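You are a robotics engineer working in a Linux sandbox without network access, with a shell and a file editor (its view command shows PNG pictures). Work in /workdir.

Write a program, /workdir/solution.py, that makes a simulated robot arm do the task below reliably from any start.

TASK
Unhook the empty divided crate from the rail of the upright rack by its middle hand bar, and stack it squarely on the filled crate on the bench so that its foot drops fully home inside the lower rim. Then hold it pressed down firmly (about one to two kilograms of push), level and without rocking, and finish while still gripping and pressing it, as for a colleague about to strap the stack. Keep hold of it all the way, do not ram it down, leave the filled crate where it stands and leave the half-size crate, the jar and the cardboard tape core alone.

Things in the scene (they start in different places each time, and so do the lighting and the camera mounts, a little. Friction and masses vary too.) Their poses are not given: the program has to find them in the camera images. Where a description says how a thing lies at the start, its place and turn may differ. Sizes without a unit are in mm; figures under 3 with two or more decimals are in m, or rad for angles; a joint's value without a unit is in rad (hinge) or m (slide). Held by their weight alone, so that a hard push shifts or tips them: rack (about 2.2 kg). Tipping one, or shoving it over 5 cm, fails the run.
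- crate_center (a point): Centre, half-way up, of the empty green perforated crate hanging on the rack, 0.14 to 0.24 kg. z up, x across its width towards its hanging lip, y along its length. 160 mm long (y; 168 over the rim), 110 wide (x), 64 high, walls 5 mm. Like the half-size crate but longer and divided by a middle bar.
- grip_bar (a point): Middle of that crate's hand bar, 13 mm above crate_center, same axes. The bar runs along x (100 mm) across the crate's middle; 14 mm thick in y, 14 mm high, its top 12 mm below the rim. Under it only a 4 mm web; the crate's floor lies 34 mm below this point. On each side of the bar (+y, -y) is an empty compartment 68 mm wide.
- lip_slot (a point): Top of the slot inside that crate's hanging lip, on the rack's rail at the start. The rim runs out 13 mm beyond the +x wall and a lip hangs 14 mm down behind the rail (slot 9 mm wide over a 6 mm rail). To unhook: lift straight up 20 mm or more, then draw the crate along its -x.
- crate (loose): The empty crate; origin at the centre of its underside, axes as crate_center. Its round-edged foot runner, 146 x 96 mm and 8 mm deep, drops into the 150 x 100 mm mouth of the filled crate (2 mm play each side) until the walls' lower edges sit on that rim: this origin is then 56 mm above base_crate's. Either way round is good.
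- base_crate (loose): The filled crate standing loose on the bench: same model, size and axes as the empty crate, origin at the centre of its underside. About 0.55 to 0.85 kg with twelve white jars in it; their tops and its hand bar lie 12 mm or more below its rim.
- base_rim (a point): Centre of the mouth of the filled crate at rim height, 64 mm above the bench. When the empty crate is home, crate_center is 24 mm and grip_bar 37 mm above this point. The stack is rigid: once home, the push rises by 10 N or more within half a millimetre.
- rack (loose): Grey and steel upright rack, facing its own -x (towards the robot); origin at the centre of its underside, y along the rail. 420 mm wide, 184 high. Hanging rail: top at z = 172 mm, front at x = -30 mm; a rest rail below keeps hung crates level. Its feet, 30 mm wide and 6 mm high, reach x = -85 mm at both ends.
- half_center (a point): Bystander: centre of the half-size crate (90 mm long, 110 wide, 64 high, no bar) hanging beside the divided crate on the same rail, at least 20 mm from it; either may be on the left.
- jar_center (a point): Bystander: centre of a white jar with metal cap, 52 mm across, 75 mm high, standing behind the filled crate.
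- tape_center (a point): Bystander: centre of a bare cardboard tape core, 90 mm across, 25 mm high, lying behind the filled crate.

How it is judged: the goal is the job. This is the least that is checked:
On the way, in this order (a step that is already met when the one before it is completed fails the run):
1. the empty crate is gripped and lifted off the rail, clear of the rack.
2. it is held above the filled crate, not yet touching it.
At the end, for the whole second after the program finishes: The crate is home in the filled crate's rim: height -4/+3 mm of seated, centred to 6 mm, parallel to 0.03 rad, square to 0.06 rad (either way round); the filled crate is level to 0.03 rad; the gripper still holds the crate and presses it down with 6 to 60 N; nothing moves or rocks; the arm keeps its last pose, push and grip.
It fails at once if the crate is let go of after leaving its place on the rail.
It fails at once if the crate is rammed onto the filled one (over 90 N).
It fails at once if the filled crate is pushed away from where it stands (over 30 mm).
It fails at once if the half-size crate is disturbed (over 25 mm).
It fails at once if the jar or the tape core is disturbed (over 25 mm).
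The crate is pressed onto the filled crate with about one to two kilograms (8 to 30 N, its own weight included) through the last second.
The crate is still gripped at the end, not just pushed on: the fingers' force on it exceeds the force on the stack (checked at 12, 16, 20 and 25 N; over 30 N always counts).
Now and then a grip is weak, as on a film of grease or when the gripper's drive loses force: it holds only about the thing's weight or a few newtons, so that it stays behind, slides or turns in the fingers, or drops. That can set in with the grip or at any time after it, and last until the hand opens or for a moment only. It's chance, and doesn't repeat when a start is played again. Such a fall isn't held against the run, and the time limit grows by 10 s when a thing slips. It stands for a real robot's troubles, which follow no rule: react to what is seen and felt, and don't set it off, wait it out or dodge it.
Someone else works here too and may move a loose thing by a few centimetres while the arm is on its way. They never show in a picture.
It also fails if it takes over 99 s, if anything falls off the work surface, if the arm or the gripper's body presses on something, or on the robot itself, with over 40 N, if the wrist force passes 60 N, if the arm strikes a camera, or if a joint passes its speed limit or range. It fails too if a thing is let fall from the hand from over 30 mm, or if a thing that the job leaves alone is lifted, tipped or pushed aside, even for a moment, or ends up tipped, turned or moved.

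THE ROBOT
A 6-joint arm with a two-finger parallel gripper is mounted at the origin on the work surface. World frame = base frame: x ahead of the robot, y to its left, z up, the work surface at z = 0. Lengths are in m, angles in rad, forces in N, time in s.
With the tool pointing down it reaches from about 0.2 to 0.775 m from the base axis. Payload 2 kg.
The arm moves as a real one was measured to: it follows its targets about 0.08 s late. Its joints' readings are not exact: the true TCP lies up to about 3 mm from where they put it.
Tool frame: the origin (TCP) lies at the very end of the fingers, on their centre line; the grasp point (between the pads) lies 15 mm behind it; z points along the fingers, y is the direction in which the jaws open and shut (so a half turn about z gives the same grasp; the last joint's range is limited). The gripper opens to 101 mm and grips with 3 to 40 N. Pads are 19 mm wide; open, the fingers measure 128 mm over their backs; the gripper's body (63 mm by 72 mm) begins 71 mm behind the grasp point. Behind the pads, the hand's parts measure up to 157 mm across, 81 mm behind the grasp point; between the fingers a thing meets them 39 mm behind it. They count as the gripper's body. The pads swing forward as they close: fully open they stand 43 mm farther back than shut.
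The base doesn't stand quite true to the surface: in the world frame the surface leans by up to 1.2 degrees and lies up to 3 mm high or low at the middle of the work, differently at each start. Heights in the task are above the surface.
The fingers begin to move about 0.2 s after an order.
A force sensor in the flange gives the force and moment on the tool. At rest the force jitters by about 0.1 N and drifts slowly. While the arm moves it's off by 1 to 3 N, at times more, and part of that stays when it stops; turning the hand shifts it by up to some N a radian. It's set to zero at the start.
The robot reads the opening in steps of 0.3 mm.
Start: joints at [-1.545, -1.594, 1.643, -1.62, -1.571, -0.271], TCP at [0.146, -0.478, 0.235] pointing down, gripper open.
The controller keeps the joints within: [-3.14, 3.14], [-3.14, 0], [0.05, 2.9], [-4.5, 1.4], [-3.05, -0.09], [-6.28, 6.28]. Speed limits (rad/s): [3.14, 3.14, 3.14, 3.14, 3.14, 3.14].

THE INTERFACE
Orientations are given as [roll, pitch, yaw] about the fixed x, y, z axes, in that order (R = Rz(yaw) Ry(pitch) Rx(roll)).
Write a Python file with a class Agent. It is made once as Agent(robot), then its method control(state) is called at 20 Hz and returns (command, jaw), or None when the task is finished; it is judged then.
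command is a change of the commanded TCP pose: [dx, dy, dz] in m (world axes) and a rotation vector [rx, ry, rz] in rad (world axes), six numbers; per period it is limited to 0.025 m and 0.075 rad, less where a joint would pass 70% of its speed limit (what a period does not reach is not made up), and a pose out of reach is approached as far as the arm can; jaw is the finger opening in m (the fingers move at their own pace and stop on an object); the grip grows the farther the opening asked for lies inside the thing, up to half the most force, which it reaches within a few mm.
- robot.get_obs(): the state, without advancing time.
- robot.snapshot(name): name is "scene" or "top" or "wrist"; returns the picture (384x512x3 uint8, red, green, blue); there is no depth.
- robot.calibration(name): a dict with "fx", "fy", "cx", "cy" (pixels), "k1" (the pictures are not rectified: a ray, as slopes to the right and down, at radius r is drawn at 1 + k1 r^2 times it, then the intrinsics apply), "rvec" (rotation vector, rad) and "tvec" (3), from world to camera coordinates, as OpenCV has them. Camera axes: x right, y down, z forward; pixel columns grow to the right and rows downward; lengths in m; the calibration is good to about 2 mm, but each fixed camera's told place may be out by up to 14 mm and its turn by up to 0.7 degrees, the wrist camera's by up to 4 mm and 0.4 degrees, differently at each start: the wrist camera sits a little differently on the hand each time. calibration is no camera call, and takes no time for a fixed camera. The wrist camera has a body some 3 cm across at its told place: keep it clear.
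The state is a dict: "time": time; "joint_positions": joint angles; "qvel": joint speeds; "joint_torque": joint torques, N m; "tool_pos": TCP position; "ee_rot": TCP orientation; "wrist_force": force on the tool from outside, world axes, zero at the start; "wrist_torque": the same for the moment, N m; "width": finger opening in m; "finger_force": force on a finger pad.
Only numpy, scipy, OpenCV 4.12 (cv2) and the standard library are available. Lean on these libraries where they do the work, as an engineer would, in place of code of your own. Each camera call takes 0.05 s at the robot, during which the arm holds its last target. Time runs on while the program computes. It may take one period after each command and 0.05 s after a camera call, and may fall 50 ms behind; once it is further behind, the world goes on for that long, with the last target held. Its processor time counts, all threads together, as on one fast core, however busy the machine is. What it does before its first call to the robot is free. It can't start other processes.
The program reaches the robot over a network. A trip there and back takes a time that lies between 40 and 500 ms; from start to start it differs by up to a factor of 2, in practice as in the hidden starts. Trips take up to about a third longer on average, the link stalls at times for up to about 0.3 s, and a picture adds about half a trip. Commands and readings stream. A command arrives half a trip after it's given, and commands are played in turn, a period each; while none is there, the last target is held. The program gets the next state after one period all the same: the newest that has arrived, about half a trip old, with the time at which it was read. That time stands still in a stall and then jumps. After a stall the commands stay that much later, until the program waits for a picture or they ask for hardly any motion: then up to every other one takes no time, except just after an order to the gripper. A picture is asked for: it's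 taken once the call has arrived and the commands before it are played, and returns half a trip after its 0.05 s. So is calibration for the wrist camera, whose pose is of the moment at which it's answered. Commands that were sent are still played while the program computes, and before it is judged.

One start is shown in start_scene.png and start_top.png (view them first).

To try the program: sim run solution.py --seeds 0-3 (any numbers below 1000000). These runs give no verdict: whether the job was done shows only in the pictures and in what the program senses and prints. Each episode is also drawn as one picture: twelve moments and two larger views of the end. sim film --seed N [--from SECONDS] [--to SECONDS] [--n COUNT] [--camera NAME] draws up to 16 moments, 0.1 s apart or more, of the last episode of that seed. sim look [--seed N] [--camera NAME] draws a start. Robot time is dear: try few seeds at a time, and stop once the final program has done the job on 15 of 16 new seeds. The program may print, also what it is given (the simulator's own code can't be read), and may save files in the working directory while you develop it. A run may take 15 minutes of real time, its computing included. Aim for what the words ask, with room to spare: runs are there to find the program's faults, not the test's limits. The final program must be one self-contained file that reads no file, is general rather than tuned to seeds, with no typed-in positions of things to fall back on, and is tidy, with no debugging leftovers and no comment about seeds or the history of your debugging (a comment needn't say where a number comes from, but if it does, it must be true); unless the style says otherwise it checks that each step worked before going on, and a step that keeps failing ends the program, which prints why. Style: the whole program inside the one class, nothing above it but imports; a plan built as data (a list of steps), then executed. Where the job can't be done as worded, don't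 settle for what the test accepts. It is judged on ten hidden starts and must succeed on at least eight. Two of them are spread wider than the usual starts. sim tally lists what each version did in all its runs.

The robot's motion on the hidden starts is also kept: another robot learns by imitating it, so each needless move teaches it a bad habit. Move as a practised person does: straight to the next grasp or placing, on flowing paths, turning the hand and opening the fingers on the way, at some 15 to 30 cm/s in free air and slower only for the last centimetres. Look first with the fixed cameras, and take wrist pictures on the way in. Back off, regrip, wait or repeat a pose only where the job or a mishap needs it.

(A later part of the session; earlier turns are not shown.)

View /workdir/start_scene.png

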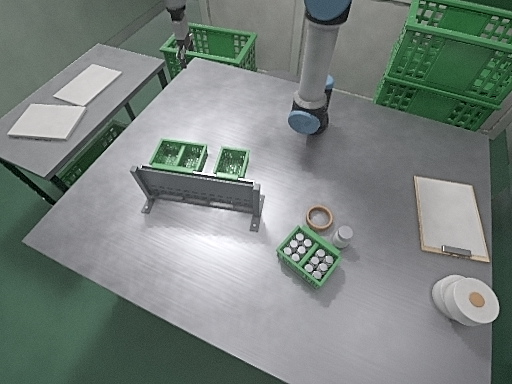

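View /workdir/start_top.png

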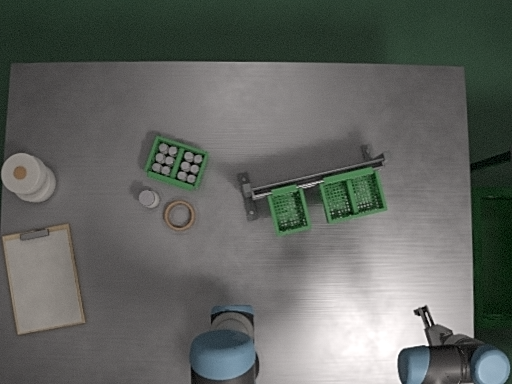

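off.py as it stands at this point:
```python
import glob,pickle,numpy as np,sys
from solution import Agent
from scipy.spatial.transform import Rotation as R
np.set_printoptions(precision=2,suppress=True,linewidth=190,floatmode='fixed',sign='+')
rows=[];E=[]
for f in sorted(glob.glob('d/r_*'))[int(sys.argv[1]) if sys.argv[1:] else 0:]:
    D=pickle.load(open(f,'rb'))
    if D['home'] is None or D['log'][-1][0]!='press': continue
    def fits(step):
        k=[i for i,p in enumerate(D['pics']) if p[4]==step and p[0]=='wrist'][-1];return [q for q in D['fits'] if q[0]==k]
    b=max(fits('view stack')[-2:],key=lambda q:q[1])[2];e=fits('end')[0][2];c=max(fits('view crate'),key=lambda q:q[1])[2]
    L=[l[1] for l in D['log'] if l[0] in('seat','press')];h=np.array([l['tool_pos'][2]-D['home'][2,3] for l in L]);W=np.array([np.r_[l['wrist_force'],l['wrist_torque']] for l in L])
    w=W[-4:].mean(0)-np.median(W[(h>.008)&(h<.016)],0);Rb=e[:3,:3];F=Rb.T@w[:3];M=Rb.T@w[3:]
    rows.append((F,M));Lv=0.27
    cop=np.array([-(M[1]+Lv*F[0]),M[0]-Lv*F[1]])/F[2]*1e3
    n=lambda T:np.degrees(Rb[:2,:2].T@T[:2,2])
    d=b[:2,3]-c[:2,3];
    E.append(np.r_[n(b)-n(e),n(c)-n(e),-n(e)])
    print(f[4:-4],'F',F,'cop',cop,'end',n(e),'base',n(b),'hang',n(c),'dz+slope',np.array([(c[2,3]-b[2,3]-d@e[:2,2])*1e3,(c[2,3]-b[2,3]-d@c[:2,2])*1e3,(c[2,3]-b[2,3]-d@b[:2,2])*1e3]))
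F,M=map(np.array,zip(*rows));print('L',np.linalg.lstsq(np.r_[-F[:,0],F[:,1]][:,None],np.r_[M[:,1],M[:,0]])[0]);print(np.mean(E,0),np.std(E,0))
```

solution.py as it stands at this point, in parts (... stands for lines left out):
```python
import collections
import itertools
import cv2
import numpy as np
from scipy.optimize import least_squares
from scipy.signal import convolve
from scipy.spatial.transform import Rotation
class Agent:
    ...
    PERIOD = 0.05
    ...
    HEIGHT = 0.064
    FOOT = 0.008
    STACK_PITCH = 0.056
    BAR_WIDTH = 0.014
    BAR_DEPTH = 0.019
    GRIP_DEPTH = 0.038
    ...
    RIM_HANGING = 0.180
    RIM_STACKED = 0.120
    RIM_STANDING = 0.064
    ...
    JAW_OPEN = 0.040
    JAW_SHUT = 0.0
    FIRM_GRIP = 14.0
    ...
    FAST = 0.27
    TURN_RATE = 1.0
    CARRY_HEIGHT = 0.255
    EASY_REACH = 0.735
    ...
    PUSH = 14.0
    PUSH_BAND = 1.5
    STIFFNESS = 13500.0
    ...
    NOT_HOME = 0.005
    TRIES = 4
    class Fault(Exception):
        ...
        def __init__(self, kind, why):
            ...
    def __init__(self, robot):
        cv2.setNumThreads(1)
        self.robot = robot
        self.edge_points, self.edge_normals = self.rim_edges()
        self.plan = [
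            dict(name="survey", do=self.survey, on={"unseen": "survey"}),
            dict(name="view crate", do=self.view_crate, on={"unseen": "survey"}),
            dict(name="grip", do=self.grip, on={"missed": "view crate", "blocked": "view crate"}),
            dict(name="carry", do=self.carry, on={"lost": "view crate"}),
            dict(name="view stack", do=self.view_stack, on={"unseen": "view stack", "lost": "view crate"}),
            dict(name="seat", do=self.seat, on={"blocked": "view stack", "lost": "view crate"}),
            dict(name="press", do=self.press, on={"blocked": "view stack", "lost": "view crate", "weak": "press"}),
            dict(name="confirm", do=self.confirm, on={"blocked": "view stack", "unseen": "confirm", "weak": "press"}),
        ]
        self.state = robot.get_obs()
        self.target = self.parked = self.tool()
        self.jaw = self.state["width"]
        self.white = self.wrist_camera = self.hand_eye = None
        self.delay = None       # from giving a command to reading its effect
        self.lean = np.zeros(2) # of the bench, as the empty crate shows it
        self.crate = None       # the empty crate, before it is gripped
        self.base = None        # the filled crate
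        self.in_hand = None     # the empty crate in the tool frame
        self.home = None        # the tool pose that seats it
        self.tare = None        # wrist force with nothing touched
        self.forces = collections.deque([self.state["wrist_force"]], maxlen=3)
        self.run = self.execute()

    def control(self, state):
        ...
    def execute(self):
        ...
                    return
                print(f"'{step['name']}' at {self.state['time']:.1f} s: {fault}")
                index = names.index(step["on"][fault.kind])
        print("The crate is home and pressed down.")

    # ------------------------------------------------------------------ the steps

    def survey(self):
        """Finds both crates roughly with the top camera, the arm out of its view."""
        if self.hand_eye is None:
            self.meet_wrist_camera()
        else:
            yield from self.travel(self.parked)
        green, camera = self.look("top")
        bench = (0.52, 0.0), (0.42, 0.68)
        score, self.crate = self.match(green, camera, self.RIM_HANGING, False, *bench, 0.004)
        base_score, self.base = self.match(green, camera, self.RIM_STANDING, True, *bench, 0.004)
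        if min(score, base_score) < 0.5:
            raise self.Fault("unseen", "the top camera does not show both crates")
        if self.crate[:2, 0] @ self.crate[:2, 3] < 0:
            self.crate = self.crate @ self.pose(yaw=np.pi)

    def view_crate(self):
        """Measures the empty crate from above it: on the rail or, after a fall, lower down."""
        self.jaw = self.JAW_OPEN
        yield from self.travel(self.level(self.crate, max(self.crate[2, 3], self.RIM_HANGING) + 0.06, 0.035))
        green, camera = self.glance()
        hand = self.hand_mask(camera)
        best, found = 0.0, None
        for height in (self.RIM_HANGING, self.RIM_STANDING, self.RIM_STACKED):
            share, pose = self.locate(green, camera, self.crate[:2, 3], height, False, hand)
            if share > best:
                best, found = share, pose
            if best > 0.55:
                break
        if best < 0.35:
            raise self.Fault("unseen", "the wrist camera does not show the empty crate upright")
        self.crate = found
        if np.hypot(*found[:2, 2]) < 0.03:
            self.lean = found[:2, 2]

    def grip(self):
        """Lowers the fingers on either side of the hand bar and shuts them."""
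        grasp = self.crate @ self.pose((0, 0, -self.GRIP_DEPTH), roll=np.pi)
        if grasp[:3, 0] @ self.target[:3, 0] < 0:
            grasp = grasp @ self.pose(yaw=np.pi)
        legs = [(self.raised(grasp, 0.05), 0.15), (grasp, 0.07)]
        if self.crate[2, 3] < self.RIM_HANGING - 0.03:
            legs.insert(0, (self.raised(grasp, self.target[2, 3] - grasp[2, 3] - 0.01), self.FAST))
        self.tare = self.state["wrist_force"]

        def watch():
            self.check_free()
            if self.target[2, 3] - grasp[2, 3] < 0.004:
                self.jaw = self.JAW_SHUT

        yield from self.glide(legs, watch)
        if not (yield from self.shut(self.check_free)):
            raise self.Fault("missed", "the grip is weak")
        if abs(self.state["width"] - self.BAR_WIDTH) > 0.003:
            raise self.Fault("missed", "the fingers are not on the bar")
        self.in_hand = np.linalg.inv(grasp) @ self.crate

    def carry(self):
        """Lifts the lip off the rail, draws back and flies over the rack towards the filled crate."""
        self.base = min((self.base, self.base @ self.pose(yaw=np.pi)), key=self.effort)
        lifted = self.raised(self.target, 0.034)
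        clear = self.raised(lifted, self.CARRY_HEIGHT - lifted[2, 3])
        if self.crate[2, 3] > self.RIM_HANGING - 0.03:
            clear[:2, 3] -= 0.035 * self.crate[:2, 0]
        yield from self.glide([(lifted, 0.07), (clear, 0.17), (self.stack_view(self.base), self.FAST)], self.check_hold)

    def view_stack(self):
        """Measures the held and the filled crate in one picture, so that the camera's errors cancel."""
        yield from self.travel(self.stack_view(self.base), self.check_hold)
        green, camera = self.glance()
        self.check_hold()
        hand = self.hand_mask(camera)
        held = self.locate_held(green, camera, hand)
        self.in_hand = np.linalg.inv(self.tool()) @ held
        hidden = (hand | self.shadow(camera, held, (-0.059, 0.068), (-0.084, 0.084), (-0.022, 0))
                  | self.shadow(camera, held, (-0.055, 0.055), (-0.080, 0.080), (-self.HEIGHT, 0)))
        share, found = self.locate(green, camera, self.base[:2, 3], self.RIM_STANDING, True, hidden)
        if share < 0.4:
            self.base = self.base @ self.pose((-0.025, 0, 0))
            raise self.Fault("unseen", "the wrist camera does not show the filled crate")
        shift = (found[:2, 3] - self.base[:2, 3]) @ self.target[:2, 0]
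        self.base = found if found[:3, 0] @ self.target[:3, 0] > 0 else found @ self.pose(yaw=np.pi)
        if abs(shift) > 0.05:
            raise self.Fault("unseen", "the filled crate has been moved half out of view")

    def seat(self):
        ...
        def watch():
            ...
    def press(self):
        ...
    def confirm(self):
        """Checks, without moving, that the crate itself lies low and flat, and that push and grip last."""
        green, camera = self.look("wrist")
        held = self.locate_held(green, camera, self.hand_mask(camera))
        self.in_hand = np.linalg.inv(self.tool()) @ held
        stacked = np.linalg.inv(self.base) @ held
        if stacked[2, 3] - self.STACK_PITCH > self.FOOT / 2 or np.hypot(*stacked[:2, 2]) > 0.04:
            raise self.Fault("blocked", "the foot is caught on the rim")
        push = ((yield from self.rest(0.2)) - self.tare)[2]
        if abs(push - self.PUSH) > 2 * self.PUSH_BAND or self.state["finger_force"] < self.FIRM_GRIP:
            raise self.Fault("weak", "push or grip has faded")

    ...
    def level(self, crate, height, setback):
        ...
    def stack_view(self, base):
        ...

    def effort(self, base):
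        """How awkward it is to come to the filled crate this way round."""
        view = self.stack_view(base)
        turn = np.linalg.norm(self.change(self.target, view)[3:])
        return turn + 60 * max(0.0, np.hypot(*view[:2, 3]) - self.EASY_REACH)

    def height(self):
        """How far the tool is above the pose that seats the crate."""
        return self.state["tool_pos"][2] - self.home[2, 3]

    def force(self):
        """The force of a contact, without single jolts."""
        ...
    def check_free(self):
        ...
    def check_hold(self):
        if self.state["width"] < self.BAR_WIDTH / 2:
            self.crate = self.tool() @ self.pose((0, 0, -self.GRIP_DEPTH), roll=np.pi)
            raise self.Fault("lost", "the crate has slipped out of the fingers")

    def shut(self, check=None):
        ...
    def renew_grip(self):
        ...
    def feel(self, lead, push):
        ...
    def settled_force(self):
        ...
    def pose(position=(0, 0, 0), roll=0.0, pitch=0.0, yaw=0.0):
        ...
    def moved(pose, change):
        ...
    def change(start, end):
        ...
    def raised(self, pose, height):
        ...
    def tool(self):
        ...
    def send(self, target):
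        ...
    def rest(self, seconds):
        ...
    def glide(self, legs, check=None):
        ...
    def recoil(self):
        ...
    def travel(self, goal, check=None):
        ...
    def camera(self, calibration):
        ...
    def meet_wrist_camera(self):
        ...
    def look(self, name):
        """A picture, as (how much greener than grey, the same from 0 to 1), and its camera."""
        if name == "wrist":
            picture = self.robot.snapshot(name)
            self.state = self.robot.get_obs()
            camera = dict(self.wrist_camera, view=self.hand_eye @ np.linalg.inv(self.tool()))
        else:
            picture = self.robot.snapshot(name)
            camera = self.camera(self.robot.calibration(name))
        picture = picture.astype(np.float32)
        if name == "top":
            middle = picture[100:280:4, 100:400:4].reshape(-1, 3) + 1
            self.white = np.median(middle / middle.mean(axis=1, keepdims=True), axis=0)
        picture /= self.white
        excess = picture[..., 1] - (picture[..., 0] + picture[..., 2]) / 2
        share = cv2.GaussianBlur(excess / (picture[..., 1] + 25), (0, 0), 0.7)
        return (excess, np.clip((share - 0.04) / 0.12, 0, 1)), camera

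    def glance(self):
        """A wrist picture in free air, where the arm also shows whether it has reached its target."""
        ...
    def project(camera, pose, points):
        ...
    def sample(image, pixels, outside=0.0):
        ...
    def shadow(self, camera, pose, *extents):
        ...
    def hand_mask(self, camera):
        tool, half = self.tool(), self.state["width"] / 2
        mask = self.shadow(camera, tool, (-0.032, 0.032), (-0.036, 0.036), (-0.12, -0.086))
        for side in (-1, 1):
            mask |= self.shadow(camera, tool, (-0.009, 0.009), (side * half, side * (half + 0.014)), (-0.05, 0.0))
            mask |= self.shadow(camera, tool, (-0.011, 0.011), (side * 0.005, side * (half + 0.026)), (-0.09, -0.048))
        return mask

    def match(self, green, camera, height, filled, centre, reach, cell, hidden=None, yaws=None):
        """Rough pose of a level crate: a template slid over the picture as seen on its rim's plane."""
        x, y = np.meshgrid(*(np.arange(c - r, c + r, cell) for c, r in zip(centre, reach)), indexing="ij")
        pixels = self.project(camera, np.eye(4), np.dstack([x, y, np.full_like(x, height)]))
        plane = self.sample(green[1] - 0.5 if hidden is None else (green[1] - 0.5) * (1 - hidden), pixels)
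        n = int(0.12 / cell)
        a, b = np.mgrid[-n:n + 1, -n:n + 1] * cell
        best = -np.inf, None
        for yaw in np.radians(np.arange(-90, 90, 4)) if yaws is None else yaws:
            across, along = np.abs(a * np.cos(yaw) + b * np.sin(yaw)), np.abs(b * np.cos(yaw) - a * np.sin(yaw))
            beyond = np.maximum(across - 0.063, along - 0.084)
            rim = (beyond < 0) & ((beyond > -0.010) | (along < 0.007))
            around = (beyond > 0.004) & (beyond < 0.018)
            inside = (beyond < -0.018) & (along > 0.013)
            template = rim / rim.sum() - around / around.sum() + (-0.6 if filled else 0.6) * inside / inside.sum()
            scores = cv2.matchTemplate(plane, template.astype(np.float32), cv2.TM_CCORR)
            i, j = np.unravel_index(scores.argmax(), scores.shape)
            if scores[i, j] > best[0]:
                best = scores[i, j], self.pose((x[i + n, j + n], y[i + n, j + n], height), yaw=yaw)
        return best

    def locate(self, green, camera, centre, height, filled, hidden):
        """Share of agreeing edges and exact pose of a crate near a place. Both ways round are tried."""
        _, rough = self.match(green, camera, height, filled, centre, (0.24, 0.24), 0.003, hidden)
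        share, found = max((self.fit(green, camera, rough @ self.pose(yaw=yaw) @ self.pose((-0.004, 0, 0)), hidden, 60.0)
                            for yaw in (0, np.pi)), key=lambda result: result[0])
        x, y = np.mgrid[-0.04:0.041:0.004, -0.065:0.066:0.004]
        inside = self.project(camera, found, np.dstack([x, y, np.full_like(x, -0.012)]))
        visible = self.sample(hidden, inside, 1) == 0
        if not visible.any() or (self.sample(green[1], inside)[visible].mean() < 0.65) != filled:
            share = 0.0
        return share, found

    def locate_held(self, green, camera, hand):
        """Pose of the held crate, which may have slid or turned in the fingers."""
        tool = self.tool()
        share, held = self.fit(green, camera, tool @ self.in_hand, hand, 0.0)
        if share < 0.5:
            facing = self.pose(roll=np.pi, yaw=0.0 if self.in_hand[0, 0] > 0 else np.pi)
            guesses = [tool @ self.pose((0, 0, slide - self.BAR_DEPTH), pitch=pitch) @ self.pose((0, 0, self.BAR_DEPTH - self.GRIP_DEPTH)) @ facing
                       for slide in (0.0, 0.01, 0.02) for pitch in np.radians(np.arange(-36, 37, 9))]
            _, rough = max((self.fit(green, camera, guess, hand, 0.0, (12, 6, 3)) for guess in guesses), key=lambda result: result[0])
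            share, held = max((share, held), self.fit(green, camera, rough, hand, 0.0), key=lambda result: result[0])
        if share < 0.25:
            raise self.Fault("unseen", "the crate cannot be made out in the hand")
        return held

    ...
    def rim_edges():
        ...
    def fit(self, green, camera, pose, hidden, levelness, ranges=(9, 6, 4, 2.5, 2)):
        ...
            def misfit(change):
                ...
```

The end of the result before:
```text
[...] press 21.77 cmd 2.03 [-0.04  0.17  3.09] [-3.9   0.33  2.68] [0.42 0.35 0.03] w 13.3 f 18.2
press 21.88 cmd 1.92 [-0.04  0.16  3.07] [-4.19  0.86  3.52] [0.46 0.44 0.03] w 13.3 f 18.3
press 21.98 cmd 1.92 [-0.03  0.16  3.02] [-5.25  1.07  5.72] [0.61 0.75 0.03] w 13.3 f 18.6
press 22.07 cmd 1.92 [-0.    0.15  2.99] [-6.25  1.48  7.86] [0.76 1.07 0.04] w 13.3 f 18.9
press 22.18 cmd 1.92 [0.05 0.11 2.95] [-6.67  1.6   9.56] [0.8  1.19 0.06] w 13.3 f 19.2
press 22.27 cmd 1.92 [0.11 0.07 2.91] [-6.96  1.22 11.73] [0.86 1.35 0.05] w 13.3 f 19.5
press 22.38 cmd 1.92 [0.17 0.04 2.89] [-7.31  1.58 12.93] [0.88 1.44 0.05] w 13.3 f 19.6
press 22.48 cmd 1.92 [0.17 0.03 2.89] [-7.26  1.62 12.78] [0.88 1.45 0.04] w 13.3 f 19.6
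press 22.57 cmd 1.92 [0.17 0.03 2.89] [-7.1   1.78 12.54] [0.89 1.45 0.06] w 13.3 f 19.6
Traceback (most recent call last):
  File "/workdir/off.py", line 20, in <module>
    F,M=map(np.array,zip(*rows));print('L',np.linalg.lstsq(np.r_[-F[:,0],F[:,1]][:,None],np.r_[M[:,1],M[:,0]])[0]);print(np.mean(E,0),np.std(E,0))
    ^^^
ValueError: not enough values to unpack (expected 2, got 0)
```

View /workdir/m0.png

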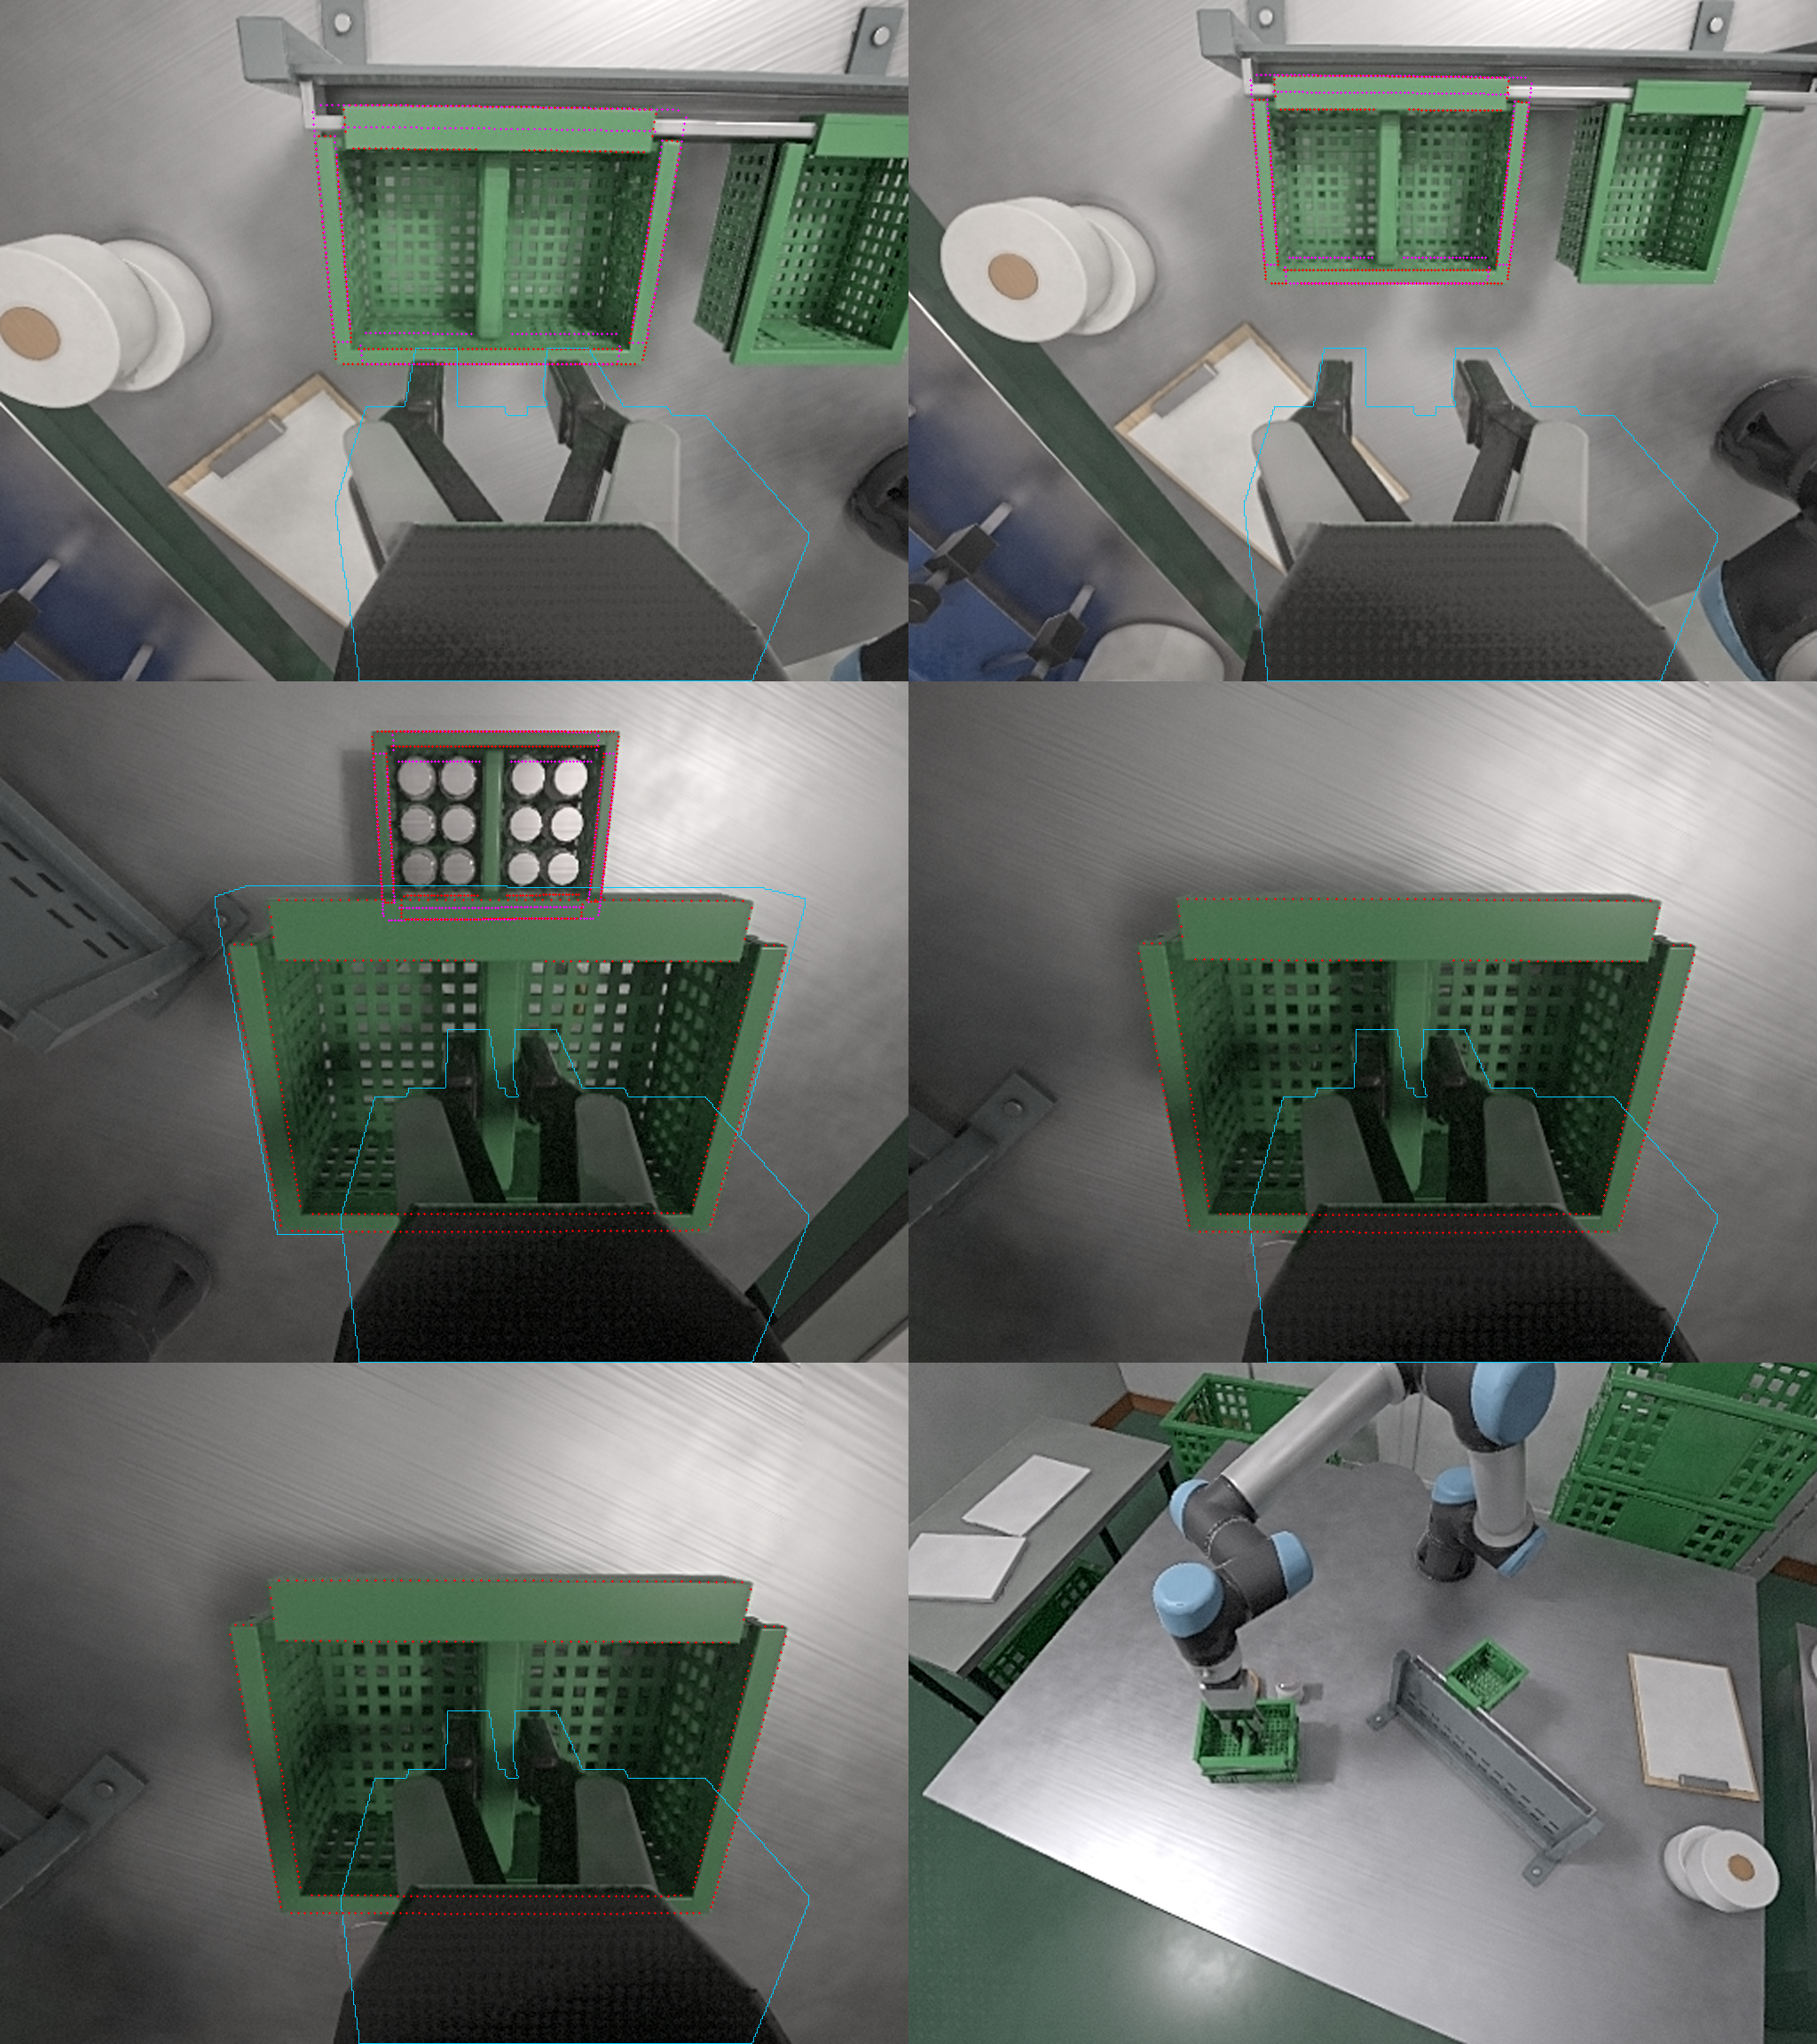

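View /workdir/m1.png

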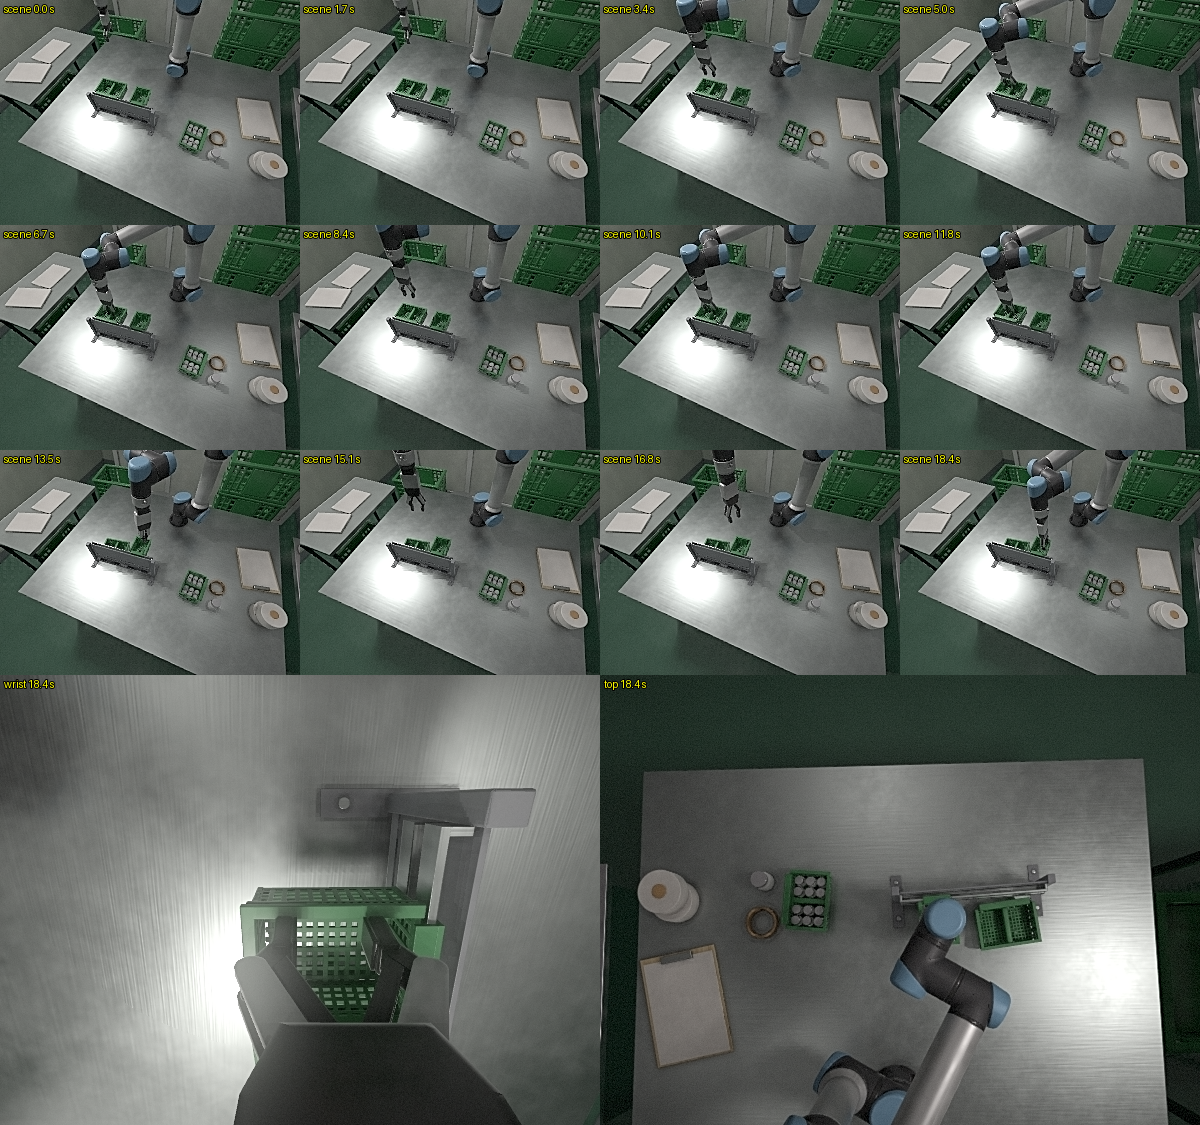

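```bash
cd /workdir; cat > off2.py <<'E'
import glob,pickle,numpy as np,cv2
from solution import Agent
from scipy.spatial.transform import Rotation as R
np.set_printoptions(precision=2,suppress=True,linewidth=200,floatmode='fixed',sign='+')
A=Agent.__new__(Agent);A.edge_points,A.edge_normals=A.rim_edges();A.lean=np.zeros(2)
def G(im,w,g):
    p=(im.astype(np.float32)/w/128)**g*128;return ((p[...,1]-(p[...,0]+p[...,2])/2).astype(np.float32),None)
O=[]
for f in sorted(glob.glob('d/r_*')):
    D=pickle.load(open(f,'rb'))
    if D['home'] is None: continue
    k=[i for i,p in enumerate(D['pics']) if p[4]=='view stack'][-1];F=[q for q in D['fits'] if q[0]==k];e=[q for q in D['fits'] if q[0]==len(D['pics'])-2][0]
    b=max(F[-2:],key=lambda q:q[1]);out=[]
    for g in(1,1.5,2.2):
        def rf(q,l):
            p=D['pics'][q[0]];return A.fit(G(p[1],D['white'],g),p[2],q[2],np.unpackbits(q[3]).reshape(384,512),l,(4,2.5,2,2))
        sb,B=rf(b,60);se,E=rf(e,0);T=np.linalg.inv(B)@E;a=R.from_matrix(T[:3,:3]).as_euler('xyz',True)
        out.append(np.r_[sb,se,T[:3,3]*1e3-[0,0,56],a[:2]])
    print(f[4:-4],*out);O.append(out)
print(np.mean(O,0));print(np.std(O,0))
E
python3 off2.py; sed -i "s/D\['log'\]\[-1\]\[0\]!='press'/D['log'][-1][0] not in ('press','confirm')/" off.py; python3 off.py -4
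```

```text
2139860_4848 [+0.82 +0.54 +0.12 -0.73 +1.00 +0.42 +0.07] [+0.85 +0.83 +0.30 -0.29 +1.85 +0.28 -0.28] [+0.82 +0.76 -0.24 +0.82 -3.09 -0.46 -1.18]
2141395_5669 [+0.85 +0.62 -0.30 +0.09 +2.11 -0.20 +0.44] [+0.86 +0.84 -1.04 -0.70 +1.98 -0.49 +0.80] [+0.67 +0.76 -0.44 -0.75 +0.88 -0.54 +0.11]
2141604_6459 [+0.84 +0.71 +0.25 -0.21 +1.32 +0.09 +0.11] [+0.90 +0.88 +0.45 +1.24 +1.27 -1.09 +0.54] [+0.80 +0.82 +0.53 +0.59 +0.99 -0.25 +0.33]
2141606_6463 [+0.88 +0.64 +0.37 -0.02 +0.98 +0.07 +0.58] [+0.95 +0.79 +0.24 +0.62 +0.24 -0.99 +1.24] [+0.77 +0.70 +0.34 +0.21 -0.62 -0.58 +1.40]
2142426_9958 [+0.84 +0.63 +0.29 -0.05 +1.30 +0.23 +0.30] [+0.84 +0.77 +0.01 +0.29 +1.40 +0.56 -0.26] [+0.86 +0.72 -0.35 +0.16 -1.20 +1.12 -1.17]
2142426_9960 [+0.78 +0.61 +0.32 +0.36 +0.66 -0.74 +0.52] [+0.87 +0.74 -0.42 +0.85 +0.17 -1.59 -0.16] [+0.80 +0.69 -0.41 +0.82 +1.30 -0.94 -0.82]
2142426_9961 [+0.87 +0.61 +0.05 -0.25 +1.28 +0.96 +0.81] [+0.98 +0.83 -0.33 +1.14 +0.89 -0.61 +0.91] [+0.91 +0.78 -0.57 +1.56 +0.14 -1.32 +0.85]
2142427_9956 [+0.97 +0.76 -0.22 -0.09 +0.72 -0.07 -0.59] [+0.96 +0.83 -0.11 +0.43 +0.13 -0.59 -0.41] [+0.88 +0.79 +0.10 +0.79 -0.47 -1.07 -0.08]
2142599_10589 [+0.75 +0.64 +0.24 +0.13 +0.79 -0.33 +0.27] [+0.95 +0.83 -0.24 +0.67 +0.67 -1.18 +0.13] [+0.87 +0.83 -0.48 +0.76 +0.14 -1.59 -0.04]
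2142605_10613 [+0.77 +0.67 +0.33 +0.20 +0.41 +0.61 -1.00] [+0.74 +0.83 +0.30 -0.61 +0.59 -0.68 -1.34] [+0.63 +0.69 -0.15 -0.77 -0.07 -0.39 -1.30]
2142612_10616 [+0.71 +0.61 -0.10 +0.29 +1.68 -0.44 +0.06] [+0.83 +0.85 -0.37 +0.36 +0.94 -0.37 +0.07] [+0.69 +0.72 +0.44 +0.88 +0.10 -0.04 -0.76]
2142649_10849 [+0.74 +0.65 +0.55 +0.34 +1.88 +0.87 -0.99] [+0.94 +0.78 +0.04 +0.66 +1.65 +1.11 -0.99] [+0.91 +0.74 +0.35 +1.09 +1.00 +1.27 -1.10]
2143900_16330 [+0.87 +0.59 +0.11 -0.50 +1.68 +0.22 -0.12] [+1.00 +0.82 +0.05 +0.12 -0.11 -0.65 +0.15] [+0.85 +0.76 +0.75 +0.41 -1.76 -1.26 +0.78]
2144332_17268 [+0.81 +0.70 +0.48 +0.87 +0.08 -0.68 +0.72] [+0.93 +0.85 -0.17 +0.77 +0.16 -1.04 +0.25] [+0.86 +0.78 -0.02 +0.64 +0.20 -0.76 +0.09]
2144559_18162 [+0.78 +0.65 +0.56 +0.76 +3.28 +0.43 -0.27] [+0.91 +0.64 +0.35 +1.36 +1.09 +1.32 +0.25] [+0.84 +0.65 +0.46 +0.91 +0.71 +1.22 +0.68]
2145014_19840 [+0.88 +0.67 -0.14 +0.49 +1.53 -0.24 -0.26] [+0.88 +0.87 -0.01 +0.71 +0.92 +0.16 -0.18] [+0.81 +0.81 +0.37 +1.42 +0.30 +1.02 -0.67]
[[+0.82 +0.64 +0.18 +0.11 +1.29 +0.08 +0.04]
 [+0.90 +0.81 -0.06 +0.48 +0.87 -0.37 +0.05]
 [+0.81 +0.75 +0.04 +0.60 -0.09 -0.29 -0.18]]
[[+0.06 +0.05 +0.26 +0.41 +0.74 +0.49 +0.54]
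 [+0.06 +0.06 +0.36 +0.59 +0.63 +0.81 +0.64]
 [+0.08 +0.05 +0.41 +0.63 +1.11 +0.92 +0.82]]
2143900_16330 F [ -2.01  +3.07 +13.54] cop [-13.89  +6.31] end [-0.59 -0.42] base [-0.40 -0.41] hang [+0.12 -0.23] dz+slope [+116.53 +110.54 +114.96]
2144332_17268 F [ -0.77  +3.63 +12.99] cop [ -6.02 +16.90] end [+0.35 -0.05] base [-0.41 -0.12] hang [-0.02 +0.77] dz+slope [+113.48 +114.75 +119.60]
2144559_18162 F [ -3.29  +4.71 +13.81] cop [-14.32  +8.29] end [+0.19 -0.95] base [-0.18 -1.22] hang [-0.97 -0.73] dz+slope [+112.53 +113.33 +109.57]
2145014_19840 F [ -3.69  -1.11 +12.68] cop [-13.07  -9.13] end [-0.09 -0.19] base [+0.28 -0.83] hang [+0.19 -1.06] dz+slope [+118.59 +113.58 +113.70]
L [+0.32]
[-0.14 -0.25 -0.14 +0.09 +0.04 +0.40] [+0.45 +0.25 +0.71 +0.61 +0.36 +0.34]
```

```bash
cd /workdir; python3 - <<'E'
s=open('off2.py').read()
s=s.replace("for g in(1,1.5,2.2):","c=max([q for q in D['fits'] if D['pics'][q[0]][4]=='view crate'],key=lambda q:q[1])\n    for g,lv in[(g,l) for g in (1,1.2,1.4) for l in (60,200,600)]:").replace("sb,B=rf(b,60)","A.lean=np.zeros(2);A.lean=rf(c,60)[1][:2,2];sb,B=rf(b,lv)").replace("print(f[4:-4],*out);","")
s+="print(np.abs(O).max(0))\n"
exec(s)
E
```

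```text
[[+0.82 +0.64 +0.03 +0.02 +1.26 +0.03 +0.02]
 [+0.82 +0.64 -0.32 -0.09 +1.27 +0.12 -0.08]
 [+0.82 +0.64 -0.36 -0.11 +1.25 +0.13 -0.09]
 [+0.91 +0.78 -0.05 +0.15 +1.14 -0.14 -0.07]
 [+0.91 +0.78 -0.26 -0.10 +1.14 -0.10 -0.16]
 [+0.91 +0.78 -0.28 -0.14 +1.12 -0.10 -0.18]
 [+0.91 +0.82 -0.14 +0.32 +0.92 -0.36 -0.14]
 [+0.91 +0.82 -0.24 -0.03 +0.91 -0.37 -0.20]
 [+0.91 +0.82 -0.26 -0.08 +0.89 -0.38 -0.21]]
[[+0.06 +0.05 +0.25 +0.39 +0.60 +0.42 +0.44]
 [+0.07 +0.05 +0.38 +0.48 +0.66 +0.48 +0.51]
 [+0.07 +0.05 +0.41 +0.49 +0.66 +0.50 +0.54]
 [+0.05 +0.07 +0.44 +0.52 +0.65 +0.52 +0.57]
 [+0.05 +0.07 +0.45 +0.57 +0.65 +0.52 +0.56]
 [+0.05 +0.07 +0.46 +0.60 +0.64 +0.54 +0.56]
 [+0.05 +0.06 +0.51 +0.51 +0.51 +0.43 +0.62]
 [+0.05 +0.06 +0.49 +0.62 +0.46 +0.37 +0.60]
 [+0.05 +0.06 +0.50 +0.64 +0.46 +0.39 +0.61]]
[[+0.98 +0.76 +0.51 +0.81 +2.82 +1.08 +1.07]
 [+0.98 +0.76 +1.15 +0.94 +3.21 +1.18 +1.17]
 [+0.97 +0.76 +1.27 +1.01 +3.14 +1.20 +1.27]
 [+1.00 +0.91 +1.25 +1.35 +2.20 +0.94 +1.50]
 [+1.00 +0.91 +0.99 +1.19 +2.27 +1.02 +1.28]
 [+1.00 +0.91 +0.97 +1.25 +2.21 +1.05 +1.26]
 [+1.00 +0.90 +1.41 +1.33 +1.95 +0.85 +2.00]
 [+1.00 +0.90 +0.97 +1.35 +1.88 +0.90 +1.62]
 [+1.00 +0.90 +1.03 +1.34 +1.86 +1.03 +1.59]]
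```

```bash
cd /workdir; python3 - <<'E'
s=open('solution.py').read()
def rep(a,b):
    global s
    assert a in s,a
    s=s.replace(a,b)
a=s.index("    def survey(self):");b=s.index("    def view_stack(self):")
s=s[:a]+'''    def survey(self):
        """Finds both crates roughly with the top camera, the arm out of its view."""
        if self.hand_eye is None:
            self.meet_wrist_camera()
        else:
            yield from self.travel(self.parked)
        green, camera = self.look("top")
        bench = (0.50, 0.0), (0.42, 0.68), 0.004, self.half_crate_mask(camera)
        base_score, self.base = self.match(green, camera, self.RIM_STANDING, True, *bench)
        score, self.crate = max((self.match(green, camera, height, False, *bench) for height in self.heights()),
                                key=lambda result: result[0])
        if base_score < 0.3 or score < 0.7:
            raise self.Fault("unseen", "the top camera does not show both crates")
        if self.crate[:2, 0] @ self.crate[:2, 3] < 0:
            self.crate = self.crate @ self.pose(yaw=np.pi)
        if self.rail is None:
            self.half_offset = self.find_half_crate(green, camera)

    def view_crate(self):
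        """Measures the empty crate from above it: on the rail or, after a fall, lower down."""
        self.jaw = self.JAW_OPEN
        yield from self.travel(self.level(self.crate, max(self.crate[2, 3], self.RIM_HANGING) + 0.06, 0.035))
        green, camera = self.glance()
        hidden = self.hand_mask(camera)
        for height in self.heights():
            share, found = self.locate(green, camera, self.crate[:2, 3], height, False, hidden)
            if share > 0.45:
                break
            hidden = hidden | self.half_crate_mask(camera)
        else:
            raise self.Fault("unseen", "the wrist camera does not show the empty crate upright")
        self.crate = found
        if self.rail is None:
            self.rail = found
            self.lean = found[:2, 2]

    def grip(self):
        """Lowers the fingers on either side of the hand bar and shuts them."""
        grasp = self.crate @ self.pose((0, 0, -self.GRIP_DEPTH), roll=np.pi)
        if grasp[:3, 0] @ self.target[:3, 0] < 0:
            grasp = grasp @ self.pose(yaw=np.pi)
        legs = [(self.raised(grasp, 0.05), 0.15), (grasp, 0.07)]
        if self.fallen():
            grasp = self.grasp_with_room(grasp)
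            legs = [(self.raised(grasp, max(0.06, self.CARRY_HEIGHT - grasp[2, 3])), self.FAST),
                    (self.raised(grasp, 0.05), 0.12), (grasp, 0.05)]
        self.tare = self.state["wrist_force"]

        def watch():
            self.check_free()
            if self.target[2, 3] - grasp[2, 3] < 0.004:
                self.jaw = self.JAW_SHUT

        yield from self.glide(legs, watch)
        if not (yield from self.shut(self.check_free)):
            raise self.Fault("missed", "the grip is weak")
        if abs(self.state["width"] - self.BAR_WIDTH) > 0.003:
            raise self.Fault("missed", "the fingers are not on the bar")
        self.in_hand = np.linalg.inv(grasp) @ self.crate

    def carry(self):
        """Lifts the lip off the rail, draws back and flies over the rack towards the filled crate."""
        self.base = min((self.base, self.base @ self.pose(yaw=np.pi)), key=self.effort)
        back = np.r_[-self.rail[:3, 0], 0, 0, 0]
        if self.fallen():
            lifted = self.raised(self.target, 0.02)
            clear = self.moved(lifted, back * self.way_out())
            legs = [(lifted, 0.07), (clear, 0.12)]
        else:
            lifted = self.raised(self.target, 0.034)
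            clear = self.moved(lifted, back * 0.035)
            legs = [(lifted, 0.07)]
        legs += [(self.raised(clear, self.CARRY_HEIGHT - clear[2, 3]), 0.17), (self.stack_view(self.base), self.FAST)]
        yield from self.glide(legs, self.check_hold)

'''+s[b:]
rep('''    def height(self):''','''    def heights(self):
        """Where the empty crate's rim can be: it only leaves the rail once it has been gripped."""
        return (self.RIM_HANGING,) if self.in_hand is None else (self.RIM_HANGING, self.RIM_STANDING, self.RIM_STACKED)

    def fallen(self):
        return self.crate[2, 3] < self.rail[2, 3] - 0.03

    def gap_to_rack(self, pose, points):
        """Least level distance of some points from the rack and the half-size crate on it."""
        view = np.linalg.inv(self.rail) @ pose
        places = (np.asarray(points) @ view[:3, :3].T + view[:3, 3])[:, :2]
        boxes = [((0.085, self.half_offset / 2), (0.030, 0.27)), ((0.0, self.half_offset), (0.060, 0.055))]
        return min(np.linalg.norm(np.maximum(np.abs(places - centre) - half, 0), axis=1).min() for centre, half in boxes)

    def grasp_with_room(self, grasp):
        """The grasp on a fallen crate, moved along the bar or turned round so that hand and camera miss the rack."""
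        outline = [*itertools.product((-0.033, 0, 0.033), (-0.05, 0, 0.05), (-0.1,)), (0.105, -0.019, -0.175)]
        for shift, yaw in itertools.product((0, 0.015, -0.015, 0.028, -0.028), (0, np.pi)):
            candidate = grasp @ self.pose((shift, 0, 0), yaw=yaw)
            if self.gap_to_rack(candidate, outline) > 0.004:
                return candidate
        raise self.Fault("unreachable", "the crate has fallen under the rack, where the hand cannot follow")

    def way_out(self):
        """How far a fallen crate must be drawn back from the rack before it can rise."""
        outline = list(itertools.product(np.linspace(-0.059, 0.068, 4), np.linspace(-0.084, 0.084, 5), (0,)))
        for distance in np.arange(0, 0.2, 0.01):
            if self.gap_to_rack(self.moved(self.crate, np.r_[-distance * self.rail[:3, 0], 0, 0, 0]), outline) > 0.01:
                break
        return distance

    def height(self):''')
rep('''            self.crate = self.tool() @ self.pose((0, 0, -self.GRIP_DEPTH), roll=np.pi)
''','''            if np.linalg.norm(self.state["tool_pos"][:2] - self.crate[:2, 3]) > 0.04:
                self.crate = self.tool() @ self.pose((0, 0, -self.GRIP_DEPTH), roll=np.pi)
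''')
rep('''        self.lean = np.zeros(2) # of the bench, as the empty crate shows it
        self.crate = None       # the empty crate, before it is gripped
''','''        self.lean = (0.0, 0.0)  # of the bench, as the hanging crate shows it
        self.crate = None       # the empty crate, before it is gripped
        self.rail = None        # where it hung at first
        self.half_offset = 0.0  # from there along the rail to the half-size crate
''')
rep('''        picture /= self.white
        excess = picture[..., 1] - (picture[..., 0] + picture[..., 2]) / 2
        share = cv2.GaussianBlur(excess / (picture[..., 1] + 25), (0, 0), 0.7)
        return (excess, np.clip((share - 0.04) / 0.12, 0, 1)), camera
''','''        picture /= self.white
        weights = np.float32([-0.5, 1, -0.5])
        share = cv2.GaussianBlur(picture @ weights / (picture[..., 1] + 25), (0, 0), 0.7)
        # Undoing part of the gamma keeps edges from shifting towards their darker side.
        excess = cv2.pow(picture / 128, 1.4) @ weights * 128
        return (excess, np.clip((share - 0.04) / 0.12, 0, 1)), camera
''')
rep('''    def match(self, green, camera, height, filled, centre, reach, cell, hidden=None, yaws=None):''','''    def half_crate_mask(self, camera):
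        if self.rail is None:
            return np.zeros((384, 512), np.uint8)
        return self.shadow(camera, self.rail, (-0.06, 0.07), self.half_offset + np.array([-0.05, 0.05]), (-self.HEIGHT, 0))

    def find_half_crate(self, green, camera):
        """Its offset along the rail from the divided crate: the greenest stretch beside it."""
        x, y = np.mgrid[-0.055:0.056:0.01, -0.045:0.046:0.005]
        offsets = np.outer((-1, 1), np.arange(0.15, 0.29, 0.004)).ravel()
        return max(offsets, key=lambda offset: self.sample(
            green[1], self.project(camera, self.crate, np.dstack([x, y + offset, np.zeros_like(x)]))).mean())

    def match(self, green, camera, height, filled, centre, reach, cell, hidden):''')
rep("green[1] - 0.5 if hidden is None else (green[1] - 0.5) * (1 - hidden)","(green[1] - 0.5) * (1 - hidden)")
rep(" if yaws is None else yaws","")
a=s.index("    def locate(self");b=s.index("    def locate_held")
s=s[:a]+'''    def locate(self, green, camera, centre, height, filled, hidden):
        """Share of agreeing edges and exact pose of a divided crate near a place; no share if it is something else."""
        _, rough = self.match(green, camera, height, filled, centre, (0.24, 0.24), 0.003, hidden)
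        guesses = [rough @ self.pose(yaw=yaw) @ self.pose((-0.004, 0, 0)) for yaw in (0, np.pi)]
        share, found = max((self.fit(green, camera, guess, hidden, 200.0 if filled else 60.0) for guess in guesses),
                           key=lambda result: result[0])

        def greenness(across, along):
            x, y = np.meshgrid(np.arange(-across, across, 0.001), np.linspace(-along, along, 25))
            pixels = self.project(camera, found, np.dstack([x, y, np.full_like(x, -0.012)]))
            values = self.sample(green[1], pixels)[self.sample(hidden, pixels, 1) == 0]
            return values if values.size else np.zeros(1)

        solid_bar = np.percentile(greenness(0.035, 0.003), 5) > 0.4
        has_jars = greenness(0.04, 0.065).mean() < 0.65
        plausible = abs(found[2, 3] - height) < 0.03 and found[2, 2] > 0.97
        return (share if solid_bar and has_jars == filled and plausible else 0.0), found

'''+s[b:]
rep("self.STACK_PITCH > self.FOOT / 2 or","self.STACK_PITCH > 0.0036 or")
open('solution.py','w').write(s)
E
cat > off3.py <<'E'
import glob,pickle,numpy as np,cv2,time
from solution import Agent
np.set_printoptions(precision=2,suppress=True,linewidth=200)
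A=Agent.__new__(Agent);A.edge_points,A.edge_normals=A.rim_edges();A.lean=(0,0);A.rail=None
class Rb:
    def snapshot(s,n): return s.im
    def calibration(s,n): return s.c
A.robot=Rb()
def G(p,n='scene'):
    A.robot.im=p[1];A.robot.c=p[2];return A.look(n)[0],p[2]
def stats(g,c,T,h):
    o=[]
    for a,b in((.035,.003),(.04,.065)):
        x,y=np.meshgrid(np.arange(-a,a,.001),np.linspace(-b,b,25));px=A.project(c,T,np.dstack([x,y,x*0-.012]));o.append(A.sample(g[1],px)[A.sample(h,px,1)==0])
    return [np.percentile(o[0],5),o[1].mean()] if o[0].size else [0,0]
for f in sorted(glob.glob('d/r_*')):
    D=pickle.load(open(f,'rb'));g,c=G(D['pics'][0],'top');Z=np.zeros((384,512),np.uint8)
    s1,A.crate=A.match(g,c,.18,False,(.5,0),(.42,.68),.004,Z);s2,B=A.match(g,c,.064,True,(.5,0),(.42,.68),.004,Z)
    if A.crate[:2,0]@A.crate[:2,3]<0:A.crate=A.crate@A.pose(yaw=np.pi)
    ho=A.find_half_crate(g,c);p=D['pics'][1];A.state=p[3];g,c=G(p);h=A.hand_mask(c)
    s,T=A.locate(g,c,A.crate[:2,3],.18,False,h);o=[s,*stats(g,c,T,h)]
    H=T@A.pose((0,ho,0));w=[]
    for z in(.18,.064,.12):
        A.rail=T;A.half_offset=0;s,U=A.locate(g,c,H[:2,3],z,False,h|A.shadow(c,T,(-.06,.07),(-.085,.085),(-.064,0)));w.append(s)
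    q=[]
    for k,p in enumerate(D['pics']):
        if p[4]=='view stack':
            h=np.unpackbits([x for x in D['fits'] if x[0]==k][-1][3]).reshape(384,512);g,c=G(p);s,T=A.locate(g,c,B[:2,3],.064,True,h);q=[s,*stats(g,c,T,h)]
    print(f[4:-4],np.array([s1,s2,ho]),np.array(o),'half as crate',np.array(w),'base',np.array(q))
E
python3 off3.py
```

```text
2139860_4848 [ 1.08  1.01 -0.18] [0.85 1.   0.96] half as crate [0.5  0.26 0.32] base [0.85 1.   0.31]
2141395_5669 [0.94 0.93 0.17] [0.87 1.   0.94] half as crate [0.65 0.36 0.3 ] base [0.88 1.   0.38]
2141604_6459 [ 1.15  1.07 -0.17] [0.89 1.   0.98] half as crate [0.51 0.35 0.15] base [0.91 1.   0.31]
2141605_6456 [1.02 0.97 0.19] [0.94 1.   1.  ] half as crate [0.6  0.39 0.13] base []
2141605_6458 [1.16 0.94 0.18] [0.87 1.   0.97] half as crate [0.6  0.42 0.  ] base []
2141606_6463 [ 1.17  1.04 -0.2 ] [0.87 1.   0.97] half as crate [0.53 0.43 0.4 ] base [0.94 1.   0.39]
2142426_9958 [1.16 0.94 0.18] [0.88 1.   0.97] half as crate [0.59 0.43 0.45] base [0.84 1.   0.41]
2142426_9960 [1.1  1.04 0.18] [0.91 1.   0.96] half as crate [0.58 0.32 0.46] base [0.89 1.   0.35]
2142426_9961 [1.09 1.04 0.18] [0.96 1.   1.  ] half as crate [0.65 0.37 0.5 ] base [0.97 1.   0.36]
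2142427_9956 [1.02 0.97 0.19] [0.94 1.   1.  ] half as crate [0.6  0.39 0.13] base [0.98 1.   0.4 ]
2142599_10589 [ 1.17  1.07 -0.19] [0.89 1.   0.95] half as crate [0.52 0.26 0.33] base [0.94 1.   0.3 ]
2142605_10613 [ 1.15  1.08 -0.18] [0.85 1.   0.95] half as crate [0.55 0.34 0.  ] base [0.76 1.   0.34]
2142612_10616 [ 1.17  1.04 -0.17] [0.91 1.   0.95] half as crate [0.59 0.   0.  ] base [0.86 1.   0.33]
2142649_10849 [1.1  1.06 0.19] [0.95 1.   0.96] half as crate [0.56 0.34 0.34] base [0.94 1.   0.33]
2143900_16330 [1.19 1.04 0.18] [0.87 1.   0.93] half as crate [0. 0. 0.] base [1.   1.   0.24]
2144332_17268 [1.09 1.03 0.18] [0.97 1.   1.  ] half as crate [0.73 0.39 0.49] base [0.93 1.   0.36]
2144559_18162 [ 1.13  1.   -0.18] [0.89 1.   0.99] half as crate [0.59 0.32 0.38] base [0.88 0.97 0.2 ]
2145014_19840 [1.14 0.95 0.19] [0.91 1.   0.98] half as crate [0.48 0.   0.  ] base [0.91 1.   0.36]
```

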